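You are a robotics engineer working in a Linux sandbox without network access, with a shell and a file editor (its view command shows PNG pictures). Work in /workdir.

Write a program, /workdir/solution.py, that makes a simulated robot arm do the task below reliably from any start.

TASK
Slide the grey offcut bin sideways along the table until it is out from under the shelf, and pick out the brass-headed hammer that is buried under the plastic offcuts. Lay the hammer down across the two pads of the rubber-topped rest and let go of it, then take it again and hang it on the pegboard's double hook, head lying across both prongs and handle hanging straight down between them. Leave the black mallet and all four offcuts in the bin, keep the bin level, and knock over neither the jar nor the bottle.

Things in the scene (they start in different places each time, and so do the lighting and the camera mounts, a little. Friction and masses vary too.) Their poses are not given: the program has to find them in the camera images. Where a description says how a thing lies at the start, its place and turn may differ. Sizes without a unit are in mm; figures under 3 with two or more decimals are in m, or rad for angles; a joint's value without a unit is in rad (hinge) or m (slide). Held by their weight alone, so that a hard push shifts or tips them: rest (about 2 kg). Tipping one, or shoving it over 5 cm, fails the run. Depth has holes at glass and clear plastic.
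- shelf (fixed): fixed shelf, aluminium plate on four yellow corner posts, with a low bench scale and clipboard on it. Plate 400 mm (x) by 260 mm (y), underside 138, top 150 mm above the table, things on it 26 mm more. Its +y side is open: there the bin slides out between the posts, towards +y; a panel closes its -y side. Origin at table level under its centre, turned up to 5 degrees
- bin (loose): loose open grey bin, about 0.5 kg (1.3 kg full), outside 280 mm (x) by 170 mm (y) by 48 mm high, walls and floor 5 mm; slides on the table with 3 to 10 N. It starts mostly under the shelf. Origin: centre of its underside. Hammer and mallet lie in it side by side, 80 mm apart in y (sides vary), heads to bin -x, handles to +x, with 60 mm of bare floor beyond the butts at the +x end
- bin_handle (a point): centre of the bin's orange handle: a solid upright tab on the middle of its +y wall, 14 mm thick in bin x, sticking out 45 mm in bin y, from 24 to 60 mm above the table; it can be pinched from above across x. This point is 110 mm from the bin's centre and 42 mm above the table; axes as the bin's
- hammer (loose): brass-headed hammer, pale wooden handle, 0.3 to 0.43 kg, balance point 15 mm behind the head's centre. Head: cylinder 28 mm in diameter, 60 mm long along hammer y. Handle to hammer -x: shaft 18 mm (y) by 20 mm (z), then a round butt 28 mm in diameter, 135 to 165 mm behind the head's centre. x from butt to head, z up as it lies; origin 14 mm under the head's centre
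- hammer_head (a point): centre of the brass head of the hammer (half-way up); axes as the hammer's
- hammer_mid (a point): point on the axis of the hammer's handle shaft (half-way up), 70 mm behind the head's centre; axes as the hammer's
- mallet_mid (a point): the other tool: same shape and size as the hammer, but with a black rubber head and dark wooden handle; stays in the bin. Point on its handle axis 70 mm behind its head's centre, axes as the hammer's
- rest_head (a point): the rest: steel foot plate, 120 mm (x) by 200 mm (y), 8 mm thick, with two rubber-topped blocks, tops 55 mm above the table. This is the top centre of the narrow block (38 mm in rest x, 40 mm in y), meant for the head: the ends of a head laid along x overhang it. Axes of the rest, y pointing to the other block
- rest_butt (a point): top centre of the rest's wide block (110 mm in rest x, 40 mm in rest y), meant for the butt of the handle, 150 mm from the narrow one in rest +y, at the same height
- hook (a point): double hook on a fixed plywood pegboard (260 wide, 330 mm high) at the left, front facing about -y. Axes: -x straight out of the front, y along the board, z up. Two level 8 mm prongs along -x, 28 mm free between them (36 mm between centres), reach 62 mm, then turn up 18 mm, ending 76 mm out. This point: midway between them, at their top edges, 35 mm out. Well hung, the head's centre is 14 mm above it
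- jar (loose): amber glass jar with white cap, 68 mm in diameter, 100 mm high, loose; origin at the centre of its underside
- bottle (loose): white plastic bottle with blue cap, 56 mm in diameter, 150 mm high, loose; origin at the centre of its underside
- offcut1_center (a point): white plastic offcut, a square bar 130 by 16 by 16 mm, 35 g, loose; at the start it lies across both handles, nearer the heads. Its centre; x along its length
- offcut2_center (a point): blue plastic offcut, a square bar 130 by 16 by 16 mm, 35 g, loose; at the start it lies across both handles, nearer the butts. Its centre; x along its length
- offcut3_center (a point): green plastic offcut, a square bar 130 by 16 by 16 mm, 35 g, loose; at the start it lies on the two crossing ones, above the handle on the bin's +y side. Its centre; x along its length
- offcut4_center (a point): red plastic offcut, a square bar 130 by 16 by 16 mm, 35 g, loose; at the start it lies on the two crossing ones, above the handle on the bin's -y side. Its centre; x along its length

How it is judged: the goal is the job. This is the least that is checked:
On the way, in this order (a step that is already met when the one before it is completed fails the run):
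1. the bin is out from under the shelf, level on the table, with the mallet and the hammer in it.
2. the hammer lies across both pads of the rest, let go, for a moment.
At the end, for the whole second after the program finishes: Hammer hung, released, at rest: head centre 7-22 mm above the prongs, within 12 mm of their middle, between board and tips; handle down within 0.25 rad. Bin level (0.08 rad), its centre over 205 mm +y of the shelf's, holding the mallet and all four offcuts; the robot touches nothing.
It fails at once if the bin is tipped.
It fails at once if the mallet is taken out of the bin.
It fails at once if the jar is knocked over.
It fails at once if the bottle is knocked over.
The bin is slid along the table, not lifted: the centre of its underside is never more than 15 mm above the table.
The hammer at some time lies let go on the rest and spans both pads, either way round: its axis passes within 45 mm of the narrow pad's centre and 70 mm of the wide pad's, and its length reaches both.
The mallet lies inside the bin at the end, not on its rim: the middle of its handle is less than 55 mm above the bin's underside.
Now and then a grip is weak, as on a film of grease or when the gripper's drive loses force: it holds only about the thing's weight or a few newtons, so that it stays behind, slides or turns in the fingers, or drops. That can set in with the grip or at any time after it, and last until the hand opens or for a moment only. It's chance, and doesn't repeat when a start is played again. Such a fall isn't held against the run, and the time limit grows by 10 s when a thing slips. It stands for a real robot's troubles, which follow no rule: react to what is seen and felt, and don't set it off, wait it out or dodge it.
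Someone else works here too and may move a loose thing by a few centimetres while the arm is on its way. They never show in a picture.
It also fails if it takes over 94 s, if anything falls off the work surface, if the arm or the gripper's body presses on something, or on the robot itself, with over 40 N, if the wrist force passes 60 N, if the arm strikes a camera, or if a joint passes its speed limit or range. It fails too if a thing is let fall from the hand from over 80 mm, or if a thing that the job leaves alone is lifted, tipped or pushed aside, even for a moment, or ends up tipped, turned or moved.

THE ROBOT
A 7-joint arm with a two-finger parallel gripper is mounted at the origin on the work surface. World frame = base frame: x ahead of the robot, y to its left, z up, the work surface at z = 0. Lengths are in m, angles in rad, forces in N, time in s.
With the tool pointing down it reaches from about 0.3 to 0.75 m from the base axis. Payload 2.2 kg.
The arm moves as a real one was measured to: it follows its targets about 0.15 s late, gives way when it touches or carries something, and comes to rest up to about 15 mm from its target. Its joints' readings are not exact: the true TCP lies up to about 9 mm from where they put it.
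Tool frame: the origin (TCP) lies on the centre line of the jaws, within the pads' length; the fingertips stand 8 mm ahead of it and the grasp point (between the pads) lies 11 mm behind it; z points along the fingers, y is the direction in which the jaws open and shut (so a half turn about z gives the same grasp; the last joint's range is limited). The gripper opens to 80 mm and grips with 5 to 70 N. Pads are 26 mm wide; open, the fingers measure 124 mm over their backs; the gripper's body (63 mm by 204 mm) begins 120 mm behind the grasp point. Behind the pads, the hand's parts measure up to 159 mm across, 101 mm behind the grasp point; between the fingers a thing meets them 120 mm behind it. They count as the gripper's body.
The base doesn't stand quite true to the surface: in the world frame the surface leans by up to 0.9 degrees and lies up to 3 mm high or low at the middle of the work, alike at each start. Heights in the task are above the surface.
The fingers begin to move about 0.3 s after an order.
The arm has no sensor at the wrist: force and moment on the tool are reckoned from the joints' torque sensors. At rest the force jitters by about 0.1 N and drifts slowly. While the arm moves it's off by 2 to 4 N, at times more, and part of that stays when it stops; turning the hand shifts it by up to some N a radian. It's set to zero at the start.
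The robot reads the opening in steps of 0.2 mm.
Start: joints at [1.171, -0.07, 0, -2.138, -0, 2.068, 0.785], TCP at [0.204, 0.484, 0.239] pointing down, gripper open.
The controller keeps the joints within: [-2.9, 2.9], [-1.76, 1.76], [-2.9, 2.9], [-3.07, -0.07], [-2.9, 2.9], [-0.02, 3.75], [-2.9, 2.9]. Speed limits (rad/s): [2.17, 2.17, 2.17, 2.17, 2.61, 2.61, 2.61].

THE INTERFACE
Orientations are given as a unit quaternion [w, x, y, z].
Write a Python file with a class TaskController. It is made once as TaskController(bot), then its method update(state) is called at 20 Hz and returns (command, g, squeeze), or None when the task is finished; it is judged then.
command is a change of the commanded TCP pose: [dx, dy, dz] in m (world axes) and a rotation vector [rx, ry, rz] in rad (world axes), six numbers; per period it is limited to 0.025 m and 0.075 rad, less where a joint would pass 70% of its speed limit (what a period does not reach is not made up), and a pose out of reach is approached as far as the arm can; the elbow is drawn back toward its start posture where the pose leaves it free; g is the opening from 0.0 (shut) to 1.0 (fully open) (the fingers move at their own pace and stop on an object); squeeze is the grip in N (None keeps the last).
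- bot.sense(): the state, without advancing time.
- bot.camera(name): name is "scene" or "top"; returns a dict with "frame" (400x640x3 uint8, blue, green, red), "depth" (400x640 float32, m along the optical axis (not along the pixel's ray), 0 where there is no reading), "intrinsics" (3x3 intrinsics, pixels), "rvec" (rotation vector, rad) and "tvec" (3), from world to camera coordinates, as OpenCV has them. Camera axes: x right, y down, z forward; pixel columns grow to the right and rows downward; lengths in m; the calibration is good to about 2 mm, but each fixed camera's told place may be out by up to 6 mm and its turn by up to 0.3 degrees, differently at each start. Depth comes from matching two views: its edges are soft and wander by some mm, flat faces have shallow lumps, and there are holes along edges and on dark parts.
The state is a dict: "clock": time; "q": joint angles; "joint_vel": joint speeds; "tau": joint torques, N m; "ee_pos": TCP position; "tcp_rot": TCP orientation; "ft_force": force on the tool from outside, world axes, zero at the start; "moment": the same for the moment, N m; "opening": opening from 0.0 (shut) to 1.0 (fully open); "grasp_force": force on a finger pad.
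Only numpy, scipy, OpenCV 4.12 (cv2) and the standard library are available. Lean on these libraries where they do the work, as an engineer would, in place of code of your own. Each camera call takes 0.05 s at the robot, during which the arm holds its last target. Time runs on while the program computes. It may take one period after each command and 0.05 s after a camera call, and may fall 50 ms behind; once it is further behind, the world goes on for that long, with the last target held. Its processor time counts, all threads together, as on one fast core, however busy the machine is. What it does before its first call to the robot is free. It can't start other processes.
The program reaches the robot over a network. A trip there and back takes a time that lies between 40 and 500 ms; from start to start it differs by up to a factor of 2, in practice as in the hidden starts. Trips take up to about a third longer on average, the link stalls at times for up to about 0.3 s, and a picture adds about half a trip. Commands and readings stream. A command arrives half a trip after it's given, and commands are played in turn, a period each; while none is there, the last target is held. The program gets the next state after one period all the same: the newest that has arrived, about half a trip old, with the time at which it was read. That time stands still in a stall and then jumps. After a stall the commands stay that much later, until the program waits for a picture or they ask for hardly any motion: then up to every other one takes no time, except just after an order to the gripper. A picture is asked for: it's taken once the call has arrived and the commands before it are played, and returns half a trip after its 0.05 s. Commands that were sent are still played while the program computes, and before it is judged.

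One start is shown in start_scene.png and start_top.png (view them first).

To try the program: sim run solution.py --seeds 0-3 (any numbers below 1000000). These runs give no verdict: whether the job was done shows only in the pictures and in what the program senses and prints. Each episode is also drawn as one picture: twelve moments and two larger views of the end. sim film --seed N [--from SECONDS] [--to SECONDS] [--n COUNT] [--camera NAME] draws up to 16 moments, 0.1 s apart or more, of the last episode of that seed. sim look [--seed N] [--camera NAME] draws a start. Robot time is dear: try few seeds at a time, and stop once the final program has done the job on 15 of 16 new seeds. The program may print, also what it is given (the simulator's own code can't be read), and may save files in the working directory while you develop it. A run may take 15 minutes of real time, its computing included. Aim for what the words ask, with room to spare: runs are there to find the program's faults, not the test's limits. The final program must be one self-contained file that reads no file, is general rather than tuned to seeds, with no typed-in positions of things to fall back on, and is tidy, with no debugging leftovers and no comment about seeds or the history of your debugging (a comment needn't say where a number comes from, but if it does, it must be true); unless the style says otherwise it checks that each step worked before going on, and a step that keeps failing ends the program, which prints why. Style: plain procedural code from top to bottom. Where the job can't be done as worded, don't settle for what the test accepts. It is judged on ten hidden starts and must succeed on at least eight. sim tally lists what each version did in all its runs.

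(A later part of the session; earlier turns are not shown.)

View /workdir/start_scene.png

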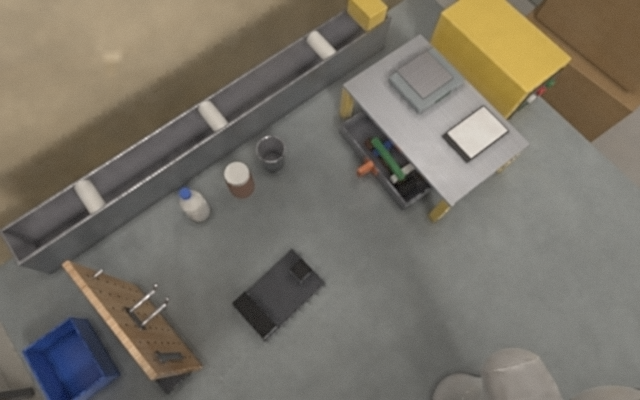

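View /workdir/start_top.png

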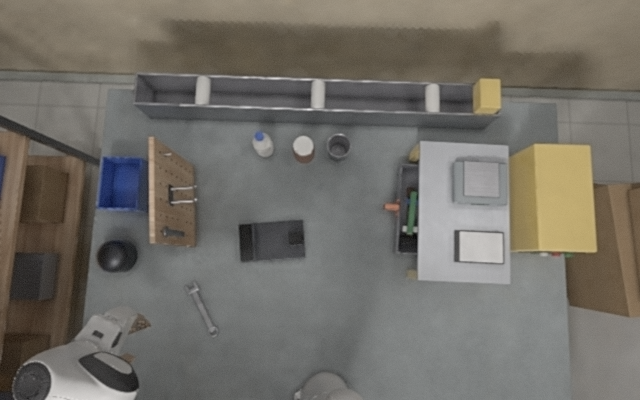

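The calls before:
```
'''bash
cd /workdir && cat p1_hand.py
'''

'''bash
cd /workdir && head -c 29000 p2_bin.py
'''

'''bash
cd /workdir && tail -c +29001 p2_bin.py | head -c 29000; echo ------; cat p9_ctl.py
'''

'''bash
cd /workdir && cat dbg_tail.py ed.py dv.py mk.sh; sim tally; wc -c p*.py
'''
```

```text


def find_bin(view, near):
    return find_raised("bin", BIN_WALLS, view, 0.017, 0.075, near[2] + np.radians(np.arange(-12, 13, 3)), near)


def find_tab(view, near, yaw):
    """The centre of the bin's orange tab, searched for around a point."""
    orange = (view.hue > 8) & (view.hue < 26) & (view.saturation > 0.2) & (view.warmth > 18) & ~(view.z > 0.075)
    orange &= ~finger_mask(view)
    frame = np.r_[near, yaw]
    local, warmth = to_local(frame, on_plane(view, orange, TAB_HEIGHT)), view.warmth[orange]
    close = (abs(local[:, 0]) < 0.08) & (local[:, 1] > -0.10) & (local[:, 1] < 0.08)
    if close.sum() < 30:
        raise Failure("cannot find the bin's tab")
    local = local[close & (warmth > 0.5 * np.percentile(warmth[close], 90))]
    tip = np.percentile(local[:, 1], 98)
    blade = local[local[:, 1] > tip - 0.033]
    return to_table(frame, [blade[:, 0].mean(), tip - 0.021])


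def find_hook(view):
    """The flat pose of the hook's root (x points into the board), and the height of its prongs."""
    wood = (view.hue > 15) & (view.hue < 55) & (view.saturation > 0.1) & (view.z > 0.12) & (view.z < 0.31)
    wood &= (view.points[..., 1] > 0) & (np.hypot(view.points[..., 0], view.points[..., 1]) < 0.9) & ~finger_mask(view)
    face = view.points[largest_patch(wood), :2]
    if len(face) < 500:
        raise Failure("cannot find the pegboard")
    dx, dy, x, y = cv2.fitLine(face, cv2.DIST_WELSCH, 0.004, 1e-4, 1e-4).ravel().astype(float)
    board = np.array([x, y, (np.arctan2(dy, dx) + QUARTER) % np.pi])

    # Seen square-on, the hook's plate is a grey patch standing a little proud of the wood.
    cell = 0.001
    heights, sideways = np.mgrid[100:310, -90:91] * cell
    points = np.dstack([to_table(board, np.dstack([np.full(sideways.shape, -0.002), sideways])), heights])
    warmth = sample(view, view.warmth, points)
    grey = sample(view, view.value, points)
    dull = 2 - warmth / np.median(warmth) - np.minimum(grey / np.median(grey), 1)
    plate = np.pad(np.ones((32, 54), np.float32), 10)
    _, match, _, (j, i) = cv2.minMaxLoc(cv2.matchTemplate(dull, plate, cv2.TM_CCOEFF_NORMED))
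    if match < 0.4:
        raise Failure("cannot find the hook on the pegboard")
    side, height = sideways[0, j] + 0.0365, heights[i, 0] + 0.0255

    # The prongs are two ridges, bright or dark, 36 mm apart.
    out, sideways = np.mgrid[25:66, -33:34] * cell
    points = np.dstack([to_table(board, np.dstack([-out, side + sideways])), np.full(out.shape, height)])
    grey = sample(view, view.value, points)
    ridge = np.sqrt(abs(2 * grey[:, 7:-7] - grey[:, :-14] - grey[:, 14:])).mean(axis=0)
    pair = np.convolve(ridge[:-36] + ridge[36:], np.ones(3), "valid")
    side += (np.argmax(pair) - 7) * cell
    return np.r_[to_table(board, [0, side]), board[2]], height + 0.004


def largest_patch(mask):
    joined = cv2.morphologyEx(mask.astype(np.uint8), cv2.MORPH_CLOSE, np.ones((3, 3)))
    count, labels, stats, _ = cv2.connectedComponentsWithStats(joined)
    return mask & (labels == 1 + np.argmax(stats[1:, cv2.CC_STAT_AREA])) if count > 1 else mask


def finger_corners(side):
    """The corners of one finger in the tool frame."""
    return np.array([(x, side * (gap() / 2 + t), z) for z, thickness in FINGER for t in (0, thickness)
                     for x in (-PAD_WIDTH / 2, PAD_WIDTH / 2)])


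def finger_mask(view, margin=4):
    """The pixels the fingers should cover, which are much the colour of brass and wood."""
    position, turn = tcp()
    mask = np.zeros(view.z.shape, np.uint8)
    for side in (-1, 1):
        pixels = (position + turn.apply(finger_corners(side)) - view.eye) @ view.projection.T
        cv2.fillConvexPoly(mask, cv2.convexHull(np.round(pixels[:, :2] / pixels[:, 2:]).astype(np.int32)), 1)
    return grown(mask, margin)


def sight_fingers(view):
    """Match the fingers' outline in a view of the leaning hand and correct the arm's x and y by it."""
    position, turn = tcp()
    axes = turn.as_matrix()
    ray = position - view.eye
    sight = ray @ axes
    cell, slack = 0.001, 30
    along, across = np.mgrid[-110:65, -110:111] * cell
    plane = position + across[..., None] * axes[:, 1] + along[..., None] * axes[:, 2]

    outline = np.zeros(along.shape, np.uint8)
    for side in (-1, 1):
        corners = finger_corners(side)
        cells = ((corners - corners[:, :1] * sight / sight[0])[:, 1:] - [across[0, 0], along[0, 0]]) / cell
        cv2.fillConvexPoly(outline, cv2.convexHull(np.round(cells * 16).astype(np.int32)), 1, shift=4)

    nearer = -np.sign(sight[0]) * (sample(view, view.points, plane) - position) @ axes[:, 0]
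    hue, warmth = sample(view, view.hue, plane), sample(view, view.warmth, plane)
    on_finger = (outline > 0) & (abs(nearer - PAD_WIDTH / 2) < 0.02) & (hue > 20) & (warmth > 12)
    if on_finger.sum() < 600:
        return False
    background = np.median(warmth[(outline == 0) & ~(nearer > -0.03)])
    score = np.clip((warmth - background) / (np.percentile(warmth[on_finger], 75) - background), 0, 1) - 0.5
    score[nearer < -0.04] = -0.5
    score[(nearer > 0.035) | (along < -0.070)] = 0
    if robot.jaws == 0:
        score[(abs(across) < gap() / 2 + 0.008) & (along > -0.030)] = 0  # what the hand holds
    match = cv2.matchTemplate(np.pad(score.astype(np.float32), slack), outline.astype(np.float32), cv2.TM_CCORR)
    _, best, _, place = cv2.minMaxLoc(match)
    shift = axes[:, 1:] @ (np.array(place) - slack) * cell
    shift -= ray * shift[2] / ray[2]
    if best < 250 or np.linalg.norm(shift) > 0.025:
        return False
    robot.offset = robot.offset + shift
    robot.goal = shifted(robot.goal, shift)
    return True


def top_height(view, mask):
    heights = view.z[mask & np.isfinite(view.z)]
    return np.percentile(heights, 75) if len(heights) > 5 else np.nan


def find_bars(view, bin_):
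    """The offcuts seen in and around the bin, each with its flat pose and top height, and their pixels."""
    in_sight = ~grown(view.z > 0.09, 3) & ~finger_mask(view)
    zone = in_sight & ~(view.z < 0.003)
    zone[zone] = distance_to(BIN, bin_, on_plane(view, zone, 0.04)) < 0.10
    walls = zone & ~(view.z > BIN_RIM + 0.004)
    walls[walls] = distance_to(BIN_WALLS, bin_, on_plane(view, walls, BIN_RIM)) < 0.004
    blue, green, red = cv2.split(view.bgr.astype(np.float32))
    floor = np.median(view.value[zone & (view.z < 0.012)])
    colourless = (view.saturation < 0.16) & (view.z > 0.014) & ~walls
    strengths = {"red": (red - np.maximum(green, blue)) * (view.hue < 9),
                 "green": green - np.maximum(red, blue),
                 "blue": blue - np.maximum(red, green),
                 "white": (np.minimum(red, blue) - 0.7 * floor) * colourless}
    masks = {}
    for colour, strength in strengths.items():
        peak = np.sort(strength[zone])[-40]
        if peak > 8:
            masks[colour] = zone & (strength > 0.5 * peak)
    covered = np.any([zone & False, *masks.values()], axis=0)

    bars = []
    for colour, mask in masks.items():
        top = top_height(view, mask)
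        if np.isnan(top):
            continue
        known = in_sight & grown(mask, 20) & (mask | ~grown(covered & ~mask, 3))
        xy, inside = on_plane(view, known, top - BAR_SIDE / 2), mask[known]
        flat = search_footprint(BAR, xy, inside, np.radians(np.arange(0, 180, 6)), border=0.008)
        flat, agreement = refine_footprint(BAR, xy, inside, flat)
        distance = distance_to(BAR, flat, xy)
        spill = (inside & (distance > 0.006) & (distance < 0.016)).sum() / max((inside & (distance < 0)).sum(), 1)
        if spill < 0.3 and agreement > (0.4 if distance_to(BIN, bin_, flat) < -0.01 else 0.75):
            on_bar = known.copy()
            on_bar[known] = inside & (distance < 0)
            bars.append(SimpleNamespace(colour=colour, flat=flat, top=top_height(view, on_bar)))
    found = [masks[bar.colour] for bar in bars]
    return bars, grown(np.any([zone & False, *found], axis=0), 1)


def grown(mask, margin):
    return cv2.dilate(mask.astype(np.uint8), np.ones((2 * margin + 1,) * 2)) > 0


def brass_or_pale(view):
    return (view.hue > 23) & (view.hue < 58) & (view.saturation > 0.17)


def open_table(view, low, high, near, radius):
    """The pixels between two heights around a point that belong to neither a fixture nor the fingers."""
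    mask = (view.z > low) & (view.z < high) & ~finger_mask(view)
    xy = view.points[mask, :2]
    mask[mask] = ((np.hypot(*(xy - near).T) < radius) & (distance_to(SHELF, site.shelf, xy) > 0.025)
                  & (distance_to(BOARD, site.hook, xy) > 0.012))
    return mask


def find_hammer(view, near, radius, hidden=False):
    """The hammer lying within `radius` of a point: its flat pose, its ends' heights and where to grip it."""
    around = open_table(view, -0.02, 0.12, near, radius)
    known = around & ~np.asarray(hidden)
    pale = known & brass_or_pale(view) & (view.z > 0.004)
    if pale.sum() < 100:
        return None
    pale &= view.warmth > max(10, 0.4 * np.sort(view.warmth[pale])[-50])
    top = top_height(view, pale)
    if np.isnan(top):
        return None
    known &= grown(pale, 20)
    xy, inside = on_plane(view, known, top - 0.012), pale[known]
    flat = search_footprint(HEAD + HANDLE, xy, inside, np.radians(np.arange(0, 360, 8)), border=0.010)
    flat, agreement = refine_footprint(HEAD + HANDLE, xy, inside, flat)
    if agreement < 0.6 or min((inside & (distance_to(part, flat, xy) < 0)).sum() for part in (HEAD, HANDLE)) < 35:
        return None
    ends = []
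    for part in (HEAD, HANDLE[1:]):
        mask = known.copy()
        mask[known] = distance_to(part, flat, xy) < -0.003
        ends.append(top_height(view, mask) - HEAD_RADIUS)
    hammer = SimpleNamespace(flat=flat, head_z=ends[0], butt_z=ends[0] if np.isnan(ends[1]) else ends[1])

    # Places along the shaft, those with room for the tapered fingers first, then those nearest the balance point.
    along, aside = to_local(flat, view.points[around]).T
    above = view.z[around] - np.interp(along, [-0.150, 0], [hammer.butt_z, hammer.head_z])
    in_the_way = along[(above > 0.013) & (abs(aside) > 0.014) & (abs(aside) < 0.028 + 0.4 * above)]
    hammer.holds = sorted(NECK + np.array([0, 0.022, 0.044, 0.066]), key=lambda d: (abs(in_the_way + d) < 0.015).sum() // 6)
    return hammer


def find_standing_hammer(view):
    """A hammer that has fallen onto its flat butt and stayed upright: its head's flat pose and height."""
    brass = largest_patch(open_table(view, 0.14, 0.25, site.rest[:2], 0.35) & brass_or_pale(view) & (view.warmth > 12))
    if brass.sum() < 120:
        return None
    height = top_height(view, brass) - 0.012
    known = grown(brass, 12)
    xy = on_plane(view, known, height)
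    inside = (view.warmth > 0.5 * np.median(view.warmth[brass]))[known] & ~(view.z[known] < height - 0.06)
    flat = search_footprint(HEAD, xy, inside, np.radians(np.arange(0, 180, 10)), border=0.010)
    flat, agreement = refine_footprint(HEAD, xy, inside, flat)
    return SimpleNamespace(flat=flat, head_z=height, butt_z=height - 0.150) if agreement > 0.6 else None
```

```text


def handle_swing(view, head):
    """How far the handle of the hammer held at `head` points toward the board from straight down."""
    points = view.points[(view.z > 0.075) & (view.z < head[2] + 0.05)] - head
    ahead, aside = to_local(np.array([0, 0, site.hook[2]]), points).T
    radius, angle = np.hypot(ahead, points[:, 2]), np.arctan2(ahead, -points[:, 2])
    angle = angle[(abs(aside) < 0.016) & (radius > 0.07) & (radius < 0.17) & (angle > -1.0)]
    return np.median(angle) - 0.08 if (angle > 0.3).sum() > 30 else 0.0


def head_on_hook(view):
    """Is there a brass head where a well hung one would be?"""
    brass = brass_or_pale(view) & ~finger_mask(view)
    points = view.points[brass & (abs(view.z - site.hook_z - 1.4 * HEAD_RADIUS) < 0.018)]
    inward, aside = to_local(site.hook, points).T
    return ((inward < -0.012) & (inward > -0.072) & (abs(aside) < 0.04)).sum() > 120


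# ----------------------------------------------------------------- planning

def obstacles(view, bin_):
    """Things standing in front of the shelf, other than the bin, as points in the shelf's frame."""
    tall = grown((view.z > 0.16) | finger_mask(view), 6)
    xy = view.points[(view.z > 0.018) & ~tall, :2]
    local = to_local(site.shelf, xy[distance_to(BIN_AND_HAND, bin_, xy) > 0.018])
    local = local[(abs(local[:, 0]) < 0.3) & (local[:, 1] > 0.148) & (local[:, 1] < 0.52)]
    return np.unique(np.round(local / 0.005), axis=0) * 0.005


def plan_slide(things, start):
    """Two positions for the bin's centre that bring it out with most room to the things around it."""
    foot = np.moveaxis(np.mgrid[-0.06:0.061:0.01, -0.025:0.176:0.02], 0, -1).reshape(-1, 2)
    posts = [(x, y) for x in (-0.172, 0.172) for y in (0.10, 0.13)]
    low = np.vstack([to_local(site.shelf, to_table(site.rest, foot)), posts])
    xs, ys = np.arange(-0.07, 0.0701, 0.005), np.arange(0, 0.3001, 0.01)
    grid = np.stack(np.meshgrid(xs, ys, indexing="ij"), axis=-1)[:, :, None]
    room = np.minimum(distance_to(BIN, np.zeros(3), low - grid).min(axis=-1) + 0.005,
                      distance_to(BIN_AND_HAND, np.zeros(3), things - grid).min(axis=-1, initial=1))

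    def room_along(a, b):
        cells = np.round((np.linspace(a, b, 16)[2:] - [xs[0], ys[0]]) / [0.005, 0.01]).astype(int)
        return room[tuple(np.clip(cells, 0, np.array(room.shape) - 1).T)].min()

    origin = to_local(site.shelf, start)
    best_score, best = -np.inf, None
    for via in ((x, max(y, origin[1])) for x in xs[8:21] for y in (0.15, 0.19, 0.23)):
        first = min(room_along(origin, via), 0.025)
        for end in ((x, y) for x in xs[::2] for y in ys[24:]):
            score = 0.15 * min(end[1], 0.28) - 0.04 * (abs(via[0] - origin[0]) + abs(end[0] - via[0]))
            if score + first > best_score:
                clearance = min(first, room_along(via, end))
                if score + clearance > best_score:
                    best_score, best = score + clearance, (via, end, clearance)
    if best[2] < 0:
        raise Failure("there is no room to slide the bin out")
    return to_table(site.shelf, best[:2])


def bin_is_out():
    corners = to_table(site.bin, [(-0.140, -0.085), (0.140, -0.085)])
    return to_local(site.shelf, corners)[:, 1].min() > 0.137


def bar_line(bar):
    return to_table(bar.flat, np.c_[np.linspace(-0.5, 0.5, 27) * BAR_LENGTH, np.zeros(27)])


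def bars_to_move(bars, hammer):
    """The offcuts that are not inside the bin or are in the hammer's way, and any on top of those; highest first."""
    chosen = []
    for bar in sorted(bars, key=lambda b: b.top):
        line = bar_line(bar)
        astray = (distance_to(BIN, site.bin, bar.flat) > 0
                  or bar.top > BIN_RIM + 0.002 and distance_to(BIN, site.bin, line).max() > -0.004)
        in_way = False
        if hammer is not None:
            axis = np.interp(to_local(hammer.flat, line)[:, 0], [-0.150, 0], [hammer.butt_z, hammer.head_z])
            over = (distance_to(HAMMER_COVER, hammer.flat, line) < BAR_SIDE / 2) & (bar.top > axis + 0.013)
            beside = (distance_to(NECK_ROOM, hammer.flat, line) < BAR_SIDE / 2) & (bar.top > axis - 0.004)
            under = (distance_to(HANDLE, hammer.flat, line) < 0) & (bar.top < axis)
            in_way = (over | beside).any()
            if under.any():
                continue
        on_top = any(distance_to(BAR, other.flat, line).min() < 0.002 and bar.top > other.top + 0.007 for other in chosen)
        if astray or in_way or on_top:
            chosen.insert(0, bar)
    return chosen


def nearest_yaw(yaw, to):
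    """The equivalent grasp (half a turn apart) closest to a yaw."""
    return to + wrap(yaw - to, np.pi)


def clear_of_fixtures(xy):
    """A lean that keeps the gripper's body off the shelf and the wrist off the pegboard in a low grasp."""
    if distance_to(SHELF, site.shelf, xy) < 0.125:
        return lean_toward(site.shelf[2] - QUARTER, 0.10)
    to_board = distance_to(BOARD, site.hook, xy)
    return lean_toward(site.hook[2], np.clip((0.20 - to_board) * 3, 0, 0.45))


# -------------------------------------------------------------------- steps

def note(text):
    print(f"{robot.state['clock']:5.1f} s  {text}")


def survey():
    """Level and register the cameras, and find the fixtures while the arm is out of the way."""
    pictures = {name: robot.bot.camera(name) for name in ("top", "scene")}
    planes = {name: table_plane(picture) for name, picture in pictures.items()}
    robot.mounts = {name: (Rotation.from_rotvec(-lean).as_matrix(), -height * UP)
                    for name, (lean, height) in planes.items()}
    leans, heights = zip(*planes.values())
    start_arm(Rotation.from_rotvec(np.mean(leans, axis=0)), np.mean(heights))
    top = make_view(pictures["top"], robot.mounts["top"])
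    site.shelf = find_shelf(top)
    rest = find_rest(top)
    site.rest = find_rest(make_view(pictures["scene"], robot.mounts["scene"]), rest)
    robot.mounts["scene"][1][:2] = rest[:2] - site.rest[:2]
    site.rest[:2] = rest[:2]
    site.hook, site.hook_z = find_hook(make_view(pictures["scene"], robot.mounts["scene"]))
    site.bin = bin_from_tab(top, to_table(site.shelf, [0, 0.19]), site.shelf[2])
    site.things = obstacles(top, site.bin)
    site.rested, site.bad_holds = False, 0


def bin_from_tab(view, near, yaw):
    return np.r_[find_tab(view, near, yaw) - TAB_OUT * heading(yaw + QUARTER), yaw]


def travel(pose, height, speed=0.35, until=None):
    """Rise to a height, cross over, and arrive above a pose."""
    start = [at_height(robot.goal, height)] if robot.goal[2] < height else []
    return (yield from move(*start, at_height(pose, height), speed=speed, until=until))


def pull_bin():
    """One try at drawing the bin out by its tab; True if the whole way was made. Leaves the jaws opening."""
    inward = site.shelf[2] - QUARTER
    tab = to_table(site.bin, [0, TAB_OUT])
    lean = np.clip((site.hook[1] - tab[1] - 0.265) / 0.3, 0.15, 0.65)  # as far as the wrist stays off the pegboard
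    hover = hand_pose(tab - (0.11 - 0.1 * lean) * heading(inward), 0.13, inward + np.pi, lean_toward(inward, lean))
    robot.jaws = 0.060
    if robot.goal[1] > site.hook[1] - 0.15:
        yield from move(hand_pose(site.hook[:2] - 0.22, robot.goal[2], robot.goal[3]), hover, speed=0.45)
    else:
        yield from travel(hover, hover[2])
    yield from settle(0.008)
    view = look("top")
    if lean > 0.5 and not sight_fingers(view):
        note("fingers not made out; going by the joints")
    site.bin = bin_from_tab(view, tab, site.bin[2])
    route = plan_slide(np.vstack([site.things, obstacles(view, site.bin)]), site.bin[:2])

    # Straddling the tab, touch the table: that gives the arm's true height.
    grasp = hand_pose(to_table(site.bin, [0, TAB_OUT + 0.003]), TAB_HEIGHT, site.bin[2] + QUARTER, lean_toward(inward, 0.15))
    yield from move(at_height(grasp, 0.10))
    yield from move(at_height(grasp, 0.035), speed=0.15, until=force_change(12, UP))
    missed = yield from move(at_height(grasp, -0.025), speed=0.06, until=force_change(7, UP), free=(1, 1, 0))
    error = tcp()[0][2] - TIP_REACH - PAD_WIDTH / 2 * np.sin(0.15)
    if missed or abs(error) > 0.02:
        note("the fingers did not get down beside the tab")
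        return False
    robot.offset = robot.offset - error * UP
    stay()
    yield from move(grasp, speed=0.2)
    if abs((yield from close_jaws(60)) - 0.012) > 0.005:
        note("missed the tab")
        robot.jaws = 0.060
        return False

    reach = robot.goal[:2] - site.bin[:2]
    poses = [hand_pose(xy + reach, TAB_HEIGHT, inward + np.pi, grasp[4:]) for xy in route]
    jammed = force_change(28)
    done = yield from move(*poses, speed=0.15, free=(1, 1, 0), linger=6, until=lambda: hand_empty() or jammed())
    if not done:
        note("the tab slipped from the fingers" if hand_empty() else "the bin met something")
    site.bin = np.r_[tcp()[0][:2] - reach, site.shelf[2]]
    robot.jaws = 0.040
    return done


def view_of_bin():
    """Stand beside the bin, leaning away, and look down into it."""
    beside = to_table(site.bin, [-0.02, 0.17])
    yield from travel(hand_pose(beside, 0.155, site.bin[2], lean_toward(site.bin[2] - QUARTER, 0.15)), 0.155)
    yield from pause(0.15)
    return look("top")


def read_bin(view):
    """Update the bin's pose. Returns its offcuts and the hammer (None if not seen), or None unless it is seen out."""
    try:
        site.bin = find_bin(view, site.bin)
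    except Failure:
        return None
    if not bin_is_out():
        return None
    bars, covered = find_bars(view, site.bin)
    return bars, find_hammer(view, site.bin[:2], 0.19, covered)


def slide_bin_out():
    """Returns what is seen in the bin once it is out."""
    for _ in range(TRIES):
        done = yield from pull_bin()
        yield from step(robot.goal, free=(0, 0, 0))
        contents = read_bin(look("top"))
        yield from open_jaws(robot.jaws)
        partly_hidden = len(contents[0]) < 4 if contents else done
        if partly_hidden:
            contents = read_bin((yield from view_of_bin()))
        if contents:
            note("the bin is out")
            return contents
    raise Failure("the bin does not come out from under the shelf")


def stow_bars(chosen, bars):
    """Move the chosen offcuts to the bare floor beyond the butts, stopping at the first that goes wrong."""
    piles = {x: BIN_FLOOR for x in STOW_SLOTS}
    for bar in bars:
        for x in piles:
            if bar not in chosen and distance_to([(x, 0, 0.016, 0.130)], site.bin, bar_line(bar)).min() < 0:
                piles[x] = max(piles[x], bar.top)
    across = site.bin[2] + QUARTER
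    for bar in chosen:
        height = max(bar.top, *piles.values(), BIN_RIM) + 0.032
        grasp = hand_pose(bar.flat, bar.top - 0.003, nearest_yaw(bar.flat[2], across - 0.8))
        robot.jaws = 0.040
        yield from travel(grasp, height)
        if not (yield from move(grasp, speed=0.12, until=force_change(10, UP), linger=1)):
            return note(f"the fingers met something above the {bar.colour} offcut")
        if abs((yield from close_jaws(25)) - 0.015) > 0.005:
            yield from open_jaws(gap() + 0.012)
            return note(f"missed the {bar.colour} offcut")

        slot = min(piles, key=piles.get)
        place = hand_pose(to_table(site.bin, [slot, 0]), max(piles[slot] + 0.017, 0.038), across)
        if not (yield from travel(place, height, speed=0.25, until=hand_empty)):
            return note(f"lost the {bar.colour} offcut")
        yield from move(place, speed=0.12, until=force_change(8, UP), linger=1)
        if hand_empty():
            return note(f"lost the {bar.colour} offcut")
        yield from open_jaws(0.025)
        piles[slot] += BAR_SIDE
        note(f"{bar.colour} offcut moved")


def uncover_hammer(contents):
    """Clear the offcuts away until a look shows the hammer free; returns it."""
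    for _ in range(TRIES + 2):
        bars, hammer = contents or (yield from slide_bin_out())
        if hammer is None:
            chosen = sorted((bar for bar in bars if to_local(site.bin, bar.flat)[0] < 0.075), key=lambda b: -b.top)
        else:
            chosen = bars_to_move(bars, hammer)
            if not chosen:
                return hammer
        yield from stow_bars(chosen, bars)
        contents = read_bin((yield from view_of_bin()))
    raise Failure("cannot get the hammer clear of the offcuts")


def lift_hammer(*waypoints):
    """Lift the hammer just taken. If the grip gives way, set it down again, let go and return False."""
    start, width = robot.goal, gap()
    if (yield from move(*waypoints, speed=0.15, until=grip_failing)):
        return True
    note("the grip on the hammer gave way")
    touched = force_change(8, UP)
    yield from move(start, speed=0.1, until=lambda: touched() or gap() < width - 0.005, linger=5)
    yield from open_jaws(min(width + 0.022, STROKE))
    return False


def pick_by_shaft(hammer, hold):
    """Take the hammer `hold` behind its head and lift it. Returns the hand's yaw for laying it on the rest, or None."""
    in_bin = distance_to(BIN, site.bin, hammer.flat) < 0
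    pitch = np.arcsin(np.clip((hammer.head_z - hammer.butt_z) / 0.150, -0.5, 0.5))
    height = hammer.head_z - hold * np.sin(pitch)
    if abs(pitch) < 0.08:
        levels = HEAD_RADIUS + np.array([BIN_FLOOR if in_bin else 0, REST_TOP])
        level = levels[np.argmin(abs(levels - height))]
        pitch, height = 0.0, level if abs(level - height) < 0.007 else height
    yaw, end_yaw = (hammer.flat[2] + np.pi + 1.4) % (2 * np.pi) - 1.4, QUARTER
    if yaw > 3.3:  # beyond the last joint's range
        yaw, end_yaw = yaw - np.pi, -QUARTER
    spot = to_table(hammer.flat, [-hold * np.cos(pitch), 0])
    lean = clear_of_fixtures(spot) + lean_toward(hammer.flat[2], pitch)
    grasp = hand_pose(spot, max(height, HEAD_RADIUS) - 0.001, yaw, lean)
    back = -orientation(grasp).apply(UP)
    back /= back[2]

    above = shifted(grasp, back * (0.070 if in_bin else 0.16 - height))
    robot.jaws = 0.036
    if not (yield from travel(above, above[2], until=force_change(18))):
        note("the hand met something on its way to the hammer")
        return None
    yield from move(shifted(grasp, 0.035 * back), speed=0.15, until=force_change(12))
    yield from settle(0.005, 0.6)
    yield from move(grasp, speed=0.07, until=force_change(10, UP), linger=4)
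    drawn = shifted(grasp, np.r_[0.012 * heading(hammer.flat[2]), 0.012])  # takes the butt away from the offcuts
    if tcp()[0][2] > grasp[2] + 0.008:
        note("the fingers met something above the hammer")
        site.bad_holds += 1
    elif abs((yield from close_jaws(70)) - 0.016) > 0.006:
        note("missed the hammer's shaft")
        site.bad_holds += 1
        yield from open_jaws(min(gap() + 0.016, STROKE))
    elif (yield from lift_hammer(drawn, shifted(drawn, 0.045 * back))):
        carry = 0.115 if in_bin and abs(end_yaw - yaw - QUARTER) < 0.6 else 0.195  # a wide swing clears the bottle
        yield from move(shifted(drawn, (carry - drawn[2]) * back), speed=0.25)
        return end_yaw
    yield from move(above, speed=0.2)
    return None


def lay_on_rest(end_yaw, hold):
    """Lay the hammer held by its shaft across the rest's pads, and let go. False if it is lost on the way."""
    hover = hand_pose(to_table(site.rest, [0, 0.005]), 0.11 + 0.6 * hold, site.rest[2] + end_yaw,
                      lean_toward(site.rest[2] + QUARTER, 0.6))
    if (yield from move(at_height(hover, max(robot.goal[2], hover[2])), hover, speed=0.25, until=hand_empty)):
        yield from settle(0.008)
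        recheck_rest(look("scene"))
    place = hand_pose(to_table(site.rest, [0, hold]), REST_TOP + HEAD_RADIUS, site.rest[2] + end_yaw)
    if not (yield from move(at_height(place, hover[2] - 0.02), at_height(place, place[2] + 0.025), speed=0.15, until=hand_empty)):
        note("the hammer slipped from the fingers")
        return False
    yield from settle(0.004, 0.5)
    yield from move(at_height(place, place[2] - 0.018), speed=0.05, until=force_change(6, UP), free=(1, 1, 0), linger=3)
    if hand_empty():
        note("the hammer slipped from the fingers")
        return False
    if tcp()[0][2] > place[2] + 0.007:
        note("the hammer has turned in the fingers; pressing it level")
        robot.squeeze = 8.0
        yield from pause(0.3, free=(0, 0, 0))
        yield from move(place, speed=0.05, until=force_change(12, UP), free=(1, 1, 0), linger=4)
    yield from open_jaws(STROKE)
    return True


def recheck_rest(view):
    """Follow the rest if it has been moved; a partly hidden rest does not overrule small differences."""
    try:
        rest = find_rest(view, site.rest)
    except Failure:
        return note("the rest is hidden")
    if np.linalg.norm(to_table(rest, [0, 0.075]) - to_table(site.rest, [0, 0.075])) > 0.005:
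        note("the rest has been moved")
        site.rest = rest


def check_on_rest():
    """Lean back from the rest and look. Returns the hammer as seen, or None."""
    toward = site.rest[2] + QUARTER
    hover = hand_pose(to_table(site.rest, [0, -0.045]), 0.125, nearest_yaw(toward, robot.goal[3]), lean_toward(toward, SLANT))
    robot.jaws = STROKE
    yield from move(at_height(robot.goal, 0.115), hover, speed=0.25)
    yield from settle(0.008)
    view = look("scene")
    sight_fingers(view)
    recheck_rest(view)
    return find_hammer(view, to_table(site.rest, [0, 0.075]), 0.19)


def spans_pads(hammer):
    head, butt = to_local(site.rest, to_table(hammer.flat, [(0, 0), (-0.150, 0)]))
    level = max(abs(z - REST_TOP - HEAD_RADIUS) for z in (hammer.head_z, hammer.butt_z)) < 0.013
    return level and abs(head[0]) < 0.016 and abs(head[1]) < 0.019 and abs(butt[0]) < 0.05 and butt[1] > 0.125


def take_head(hammer, toward, bite):
    """Close on the head's ends, the hand slanting toward a heading and its TCP `bite` past the head's axis."""
    robot.bite, robot.jaws = bite, STROKE
    head = hand_pose(hammer.flat, hammer.head_z, nearest_yaw(toward, robot.goal[3]), lean_toward(toward, SLANT))
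    forward = orientation(head).apply(UP)
    yield from move(shifted(head, -0.035 * forward), speed=0.15, until=force_change(15))
    yield from settle(0.004, 0.6)
    if not (yield from move(shifted(head, bite * forward), speed=0.07, until=force_change(9), linger=4)):
        note("the fingers met something on the way to the head")
        return False
    if abs((yield from close_jaws(70)) - 0.058) > 0.005:
        note("missed the hammer's head")
        yield from open_jaws(STROKE)
        return False
    return True


def head_lost():
    return gap() < 0.052


def at_hook(out, up, yaw, slant, aside=0.0):
    """The hand pose that holds the head's centre `out` from the board and `up` above its hung height."""
    head = hand_pose(to_table(site.hook, [-out, aside]), site.hook_z + HEAD_RADIUS + up, yaw, lean_toward(site.hook[2], slant))
    return shifted(head, robot.bite * orientation(head).apply(UP))


def stand_upright():
    """Half a turn of the slanted hand brings the handle down. Returns the yaw and the handle's swing, or None."""
    yaw = nearest_yaw(site.hook[2], robot.goal[3])
    flipped = yaw - np.sign(yaw) * np.pi
    raised = np.r_[robot.goal[:2] - 0.04 * heading(site.hook[2]), 0.22, robot.goal[3:]]
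    halfway = at_hook(0.24, OVER_TIPS, (yaw + flipped) / 2, SLANT)
    halfway[:2] = (halfway[:2] + raised[:2]) / 2
    if not (yield from move(raised, halfway, at_hook(0.20, OVER_TIPS, flipped, SLANT), speed=0.22, until=head_lost, linger=4)):
        return None
    swing = handle_swing(look("scene"), tcp()[0])
    if swing < SLANT:
        return flipped, swing
    note("the hammer has turned in the fingers; turning back")
    if (yield from move(at_hook(0.20, OVER_TIPS, yaw, SLANT), until=head_lost)):
        return yaw, 2 * SLANT - swing
    return None


def put_on_hook(yaw, swing):
    """Pass the handle between the prongs and lower the head onto them, or until the hammer is lost."""
    slant, over, aside = max(SLANT - swing, 0.2), OVER_TIPS, 0.0
    yield from move(at_hook(0.115 + 0.13 * np.sin(swing), over, yaw, SLANT), speed=0.15, until=head_lost)
    yield from settle(0.004)
    if not (head_lost() or sight_fingers(look("scene"))):
        note("fingers not made out; going by the last sighting")
    for _ in range(TRIES):
        yield from move(at_hook(0.105, over, yaw, slant, aside), speed=0.1, until=head_lost)
        if head_lost():
            return
        yield from settle(0.0015, 0.8)
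        before, blocked = robot.state["ft_force"].copy(), force_change(7, -np.r_[heading(site.hook[2]), 0])
        yield from move(at_hook(HOOK_OUT, over, yaw, slant, aside), speed=0.06, linger=3,
                        until=lambda: blocked() or head_lost())
        if head_lost():
            return
        if to_local(site.hook, robot.goal)[0] < -0.048:
            note("the hammer met the hook's tips")
            push = to_local(np.array([0, 0, site.hook[2]]), robot.state["ft_force"] - before)[1]
            aside, over = aside + 0.005 * np.sign(push), over + 0.008
            continue
        entry, carried = robot.goal, force_change(7, UP)
        missed = yield from move(at_height(entry, entry[2] - over - 0.024), speed=0.05, free=(1, 1, 0), linger=4,
                                 until=lambda: carried() or head_lost())
        if not missed or grip_failing():
            return
        note("the prongs do not carry the head")
        yield from move(entry, speed=0.1)
    raise Failure("cannot get the hammer's head onto the prongs")


def hang_hammer(upright):
    """Hang the hammer held upright (a yaw and a swing; None if it was lost), let go and look."""
    if upright:
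        yield from put_on_hook(*upright)
    if head_lost():
        note("the hammer slipped from the fingers")
    yield from pause(0.2, free=(0, 0, 0))
    yield from open_jaws(STROKE)
    yield from pause(0.1, free=(0, 0, 0))
    if not upright:
        return False
    yield from move(shifted(robot.goal, -0.10 * orientation(robot.goal).apply(UP)), speed=0.1, linger=4)
    return head_on_hook(look("scene"))


def stand_aside():
    robot.jaws = 0.036
    yield from travel(hand_pose(PARK, 0.27, np.clip(robot.goal[3], -1.0, QUARTER)), 0.27)
    yield from pause(0.3)


def search_hammer():
    """Look for a hammer that is not where it should be. None if it hangs on the hook after all."""
    yield from stand_aside()
    top, scene = look("top"), look("scene")
    recheck_rest(top)
    if head_on_hook(scene):
        return None
    contents = read_bin(top)
    if contents and contents[1] and distance_to(BIN, site.bin, contents[1].flat) < 0:
        return (yield from uncover_hammer(contents))
    for view in (top, scene):
        hammer = find_standing_hammer(view) or find_hammer(view, site.rest[:2], 0.45)
        if hammer:
            return hammer
    raise Failure("cannot find the hammer")


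def rest_and_hang(hammer):
    """One try at the hammer's whole way from where it lies to the hook."""
    if not spans_pads(hammer):
        hold = hammer.holds[site.bad_holds % len(hammer.holds)]
        end_yaw = yield from pick_by_shaft(hammer, hold)
        if end_yaw is None or not (yield from lay_on_rest(end_yaw, hold)):
            return False
        site.bad_holds = 0
    for _ in range(TRIES):
        hammer = yield from check_on_rest()
        if hammer is None or not spans_pads(hammer):
            note("the hammer does not lie across the pads")
            return False
        note("the hammer lies on the rest")
        site.rested, hammer.head_z = True, REST_TOP + HEAD_RADIUS
        overhangs = abs(to_local(site.rest, hammer.flat)[0]) < 0.007  # then the fingertips can pass below the pad
        if (yield from take_head(hammer, hammer.flat[2] + np.pi, 0.008 if overhangs else -0.001)):
            if (yield from lift_hammer(shifted(robot.goal, 0.06 * UP))):
                return (yield from hang_hammer((yield from stand_upright())))
    return False


def hang_from_standing(hammer):
    """One try at hanging a hammer that stands on its butt."""
    if not site.rested:
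        raise Failure("the hammer stands on its butt before it has lain on the rest")
    toward = nearest_yaw(hammer.flat[2], site.hook[2])
    hover = hand_pose(hammer.flat[:2] - 0.07 * heading(toward), hammer.head_z + 0.07,
                      nearest_yaw(toward, robot.goal[3]), lean_toward(toward, SLANT))
    robot.jaws = STROKE
    yield from move(hover, speed=0.25)
    yield from settle(0.008)
    view = look("scene")
    sight_fingers(view)
    hammer = find_standing_hammer(view) or hammer
    if not (yield from take_head(hammer, nearest_yaw(hammer.flat[2], toward), 0.008)):
        yield from move(hover, speed=0.15)
        return False
    under_prongs = max(0.105 + to_local(site.hook, hammer.flat)[0], 0)
    clear = shifted(robot.goal, np.r_[-under_prongs * heading(site.hook[2]), 0.028])
    if not (yield from lift_hammer(shifted(robot.goal, 0.028 * UP), clear, shifted(clear, 0.05 * UP))):
        yield from move(hover, speed=0.15)
        return False
    return (yield from hang_hammer((nearest_yaw(site.hook[2], robot.goal[3]), 0.0)))


def leave_bin_in_order():
    """See that the bin is still out and that no offcut has ended up on its rim or beside it."""
    for _ in range(TRIES):
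        yield from stand_aside()
        contents = read_bin(look("top"))
        if contents is None:
            yield from slide_bin_out()
            continue
        astray = bars_to_move(contents[0], None)
        if not astray:
            return
        yield from stow_bars(astray, contents[0])
    raise Failure("cannot get all the offcuts back into the bin")


def job():
    survey()
    contents = yield from slide_bin_out()
    hammer = yield from uncover_hammer(contents)
    for _ in range(TRIES):
        standing = hammer.head_z - hammer.butt_z > 0.12
        if (yield from (hang_from_standing if standing else rest_and_hang)(hammer)):
            break
        hammer = yield from search_hammer()
        if hammer is None:
            break
    else:
        raise Failure("cannot get the hammer onto the hook")
    note("the hammer hangs on the hook")
    yield from leave_bin_in_order()
    yield from pause(np.clip(90 - robot.state["clock"], 0, 2))  # any swing of the hammer dies down
    if not head_on_hook(look("scene")):
        raise Failure("the hammer is no longer on the hook")
    note("done")
```

```text
------


class TaskController:
    def __init__(self, bot):
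        robot.bot = bot
        self.job = job()

    def update(self, state):
        robot.state = state
        try:
            return next(self.job, None)
        except Failure as reason:
            print(f"Stopped at {state['clock']:.1f} s: {reason}")
            return None
```

```text

import pickle, traceback, hashlib
LOG=[];PICS=[]
class _Bot:
    def __init__(s,b): s.b=b
    def sense(s): return s.b.sense()
    def camera(s,n):
        p=s.b.camera(n);PICS.append(dict(name=n,pic=p,st=robot.state,offset=getattr(robot,'offset',np.zeros(3)).copy(),goal=getattr(robot,'goal',None)));return p
_TC=TaskController
class TaskController(_TC):
    def __init__(s,bot): super().__init__(_Bot(bot))
    def update(s,st):
        try: r=super().update(st)
        except Exception: print(traceback.format_exc());r=None
        if hasattr(robot,'goal'): LOG.append((st,robot.goal.copy(),tcp()[0],robot.trim.copy(),robot.jaws))
        if r is None or st['clock']>110:
            tag='%04d'%(abs(PICS[0]['pic']['tvec'][0]*1e6)%1e4)
            print('tag',tag,'end',st['clock'])
            pickle.dump(dict(log=LOG,pics=PICS,mounts=robot.mounts,level=robot.level),open('/workdir/runs/%s.pkl'%tag,'wb'))
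            return None
        return r
def _wrapfn(name,fmt):
    f=globals()[name]
    def g(*a,**k):
        r=f(*a,**k);print('      [%s]'%name,fmt(r));return r
    globals()[name]=g
np.set_printoptions(precision=4,suppress=True,linewidth=150)
_wrapfn('sight_fingers',lambda r:(r,robot.offset))
_wrapfn('find_hammer',lambda r:r and (r.flat,round(float(r.head_z),4),round(float(r.butt_z),4),np.array(r.holds)))
_wrapfn('find_rest',lambda r:r)
_wrapfn('find_bin',lambda r:(r,to_local(site.shelf,r)))
_wrapfn('handle_swing',lambda r:r)
_wrapfn('find_hook',lambda r:r)
_wrapfn('find_bars',lambda r:' '.join('%s(%.0f %.0f %.2f z%.0f)'%(b.colour,*(to_local(site.bin,b.flat)*1000),wrap(b.flat[2]-site.bin[2]-.8,np.pi)+.8,b.top*1000) for b in r[0]))
_oj=open_jaws
def open_jaws(w):
    if w==STROKE:
        p=tcp()[0]
        print('      [release] z',round(p[2],4),'hook-rel',to_local(site.hook,p),round(p[2]-site.hook_z,4),'F',robot.state['ft_force'])
    yield from _oj(w)
_wrapfn('find_standing_hammer',lambda r:r)
def sub(s,a,b):
    assert a in s,a
    return s.replace(a,b)
def block(s,a,b,new):
    i=s.index(a);j=s.index(b,i) if b else len(s)
    return s[:i]+new+s[j:]
import pickle,sys,numpy as np,cv2
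from viz import crop,proj
def run(tag): return pickle.load(open(f'runs/{tag}.pkl','rb'))
def trace(tag,a,b,n=2):
    for st,g,p,tr,j in run(tag)['log'][::n]:
        if a<=st['clock']<=b: print('%.2f'%st['clock'],g[:4].round(3),((p-g[:3])*1000).round(1),'trim',(tr[:3]*1000).round(0),tr[3:].round(2),'F',st['ft_force'].round(1),'gap %.1f/%.0f'%(st['opening']*80,j*1000),round(st['grasp_force']))
def sheet(tag,r=80,s=2,out='a.png',cols=5):
    ims=[]
    for p in run(tag)['pics'][2:]:
        im=crop(p['pic'],p['st']['ee_pos']*[1,1,.6],r,s);cv2.putText(im,'%s %.1f'%(p['name'],p['st']['clock']),(3,14),0,.5,(0,255,255));ims.append(im)
    while len(ims)%cols: ims.append(ims[0]*0)
    cv2.imwrite(out,np.vstack([np.hstack(ims[i:i+cols]) for i in range(0,len(ims),cols)]))
cat p0_base.py p1_hand.py p2_bin.py p9_ctl.py > solution.py; cat solution.py dbg_tail.py > dbg.py
version 1, cap.py: 6 runs, on seeds 0-5; peak wrist force 0 N, highest fall 0 mm, largest shift of a thing to be left alone 0 mm
version 2, ex1.py: 1 runs, on seeds 5; peak wrist force 2 N, highest fall 0 mm, largest shift of a thing to be left alone 0 mm
version 3, ex2.py: 3 runs, on seeds 0-2; peak wrist force 26 N, highest fall 1 mm, largest shift of a thing to be left alone 0 mm
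version 4, dbg.py: 2 runs, on seeds 0-1; peak wrist force 18 N, highest fall 11 mm, largest shift of a thing to be left alone 0 mm
version 5, dbg.py: 8 runs, on seeds 2-9; peak wrist force 24 N, highest fall 12 mm, largest shift of a thing to be left alone 5 mm
version 6, inj.py: 4 runs, on seeds 0-1,4-5; peak wrist force 23 N, highest fall 90 mm, largest shift of a thing to be left alone 0 mm
version 7, inj.py: 4 runs, on seeds 0,2-3,6; peak wrist force 39 N, highest fall 80 mm, largest shift of a thing to be left alone 0 mm
version 8, inj.py: 4 runs, on seeds 2,6-8; peak wrist force 16 N, highest fall 207 mm, largest shift of a thing to be left alone 0 mm
The program as it stands hasn't run.
15842 p0_base.py
11137 p1_hand.py
26591 p2_bin.py
  337 p9_ctl.py
53907 total
```

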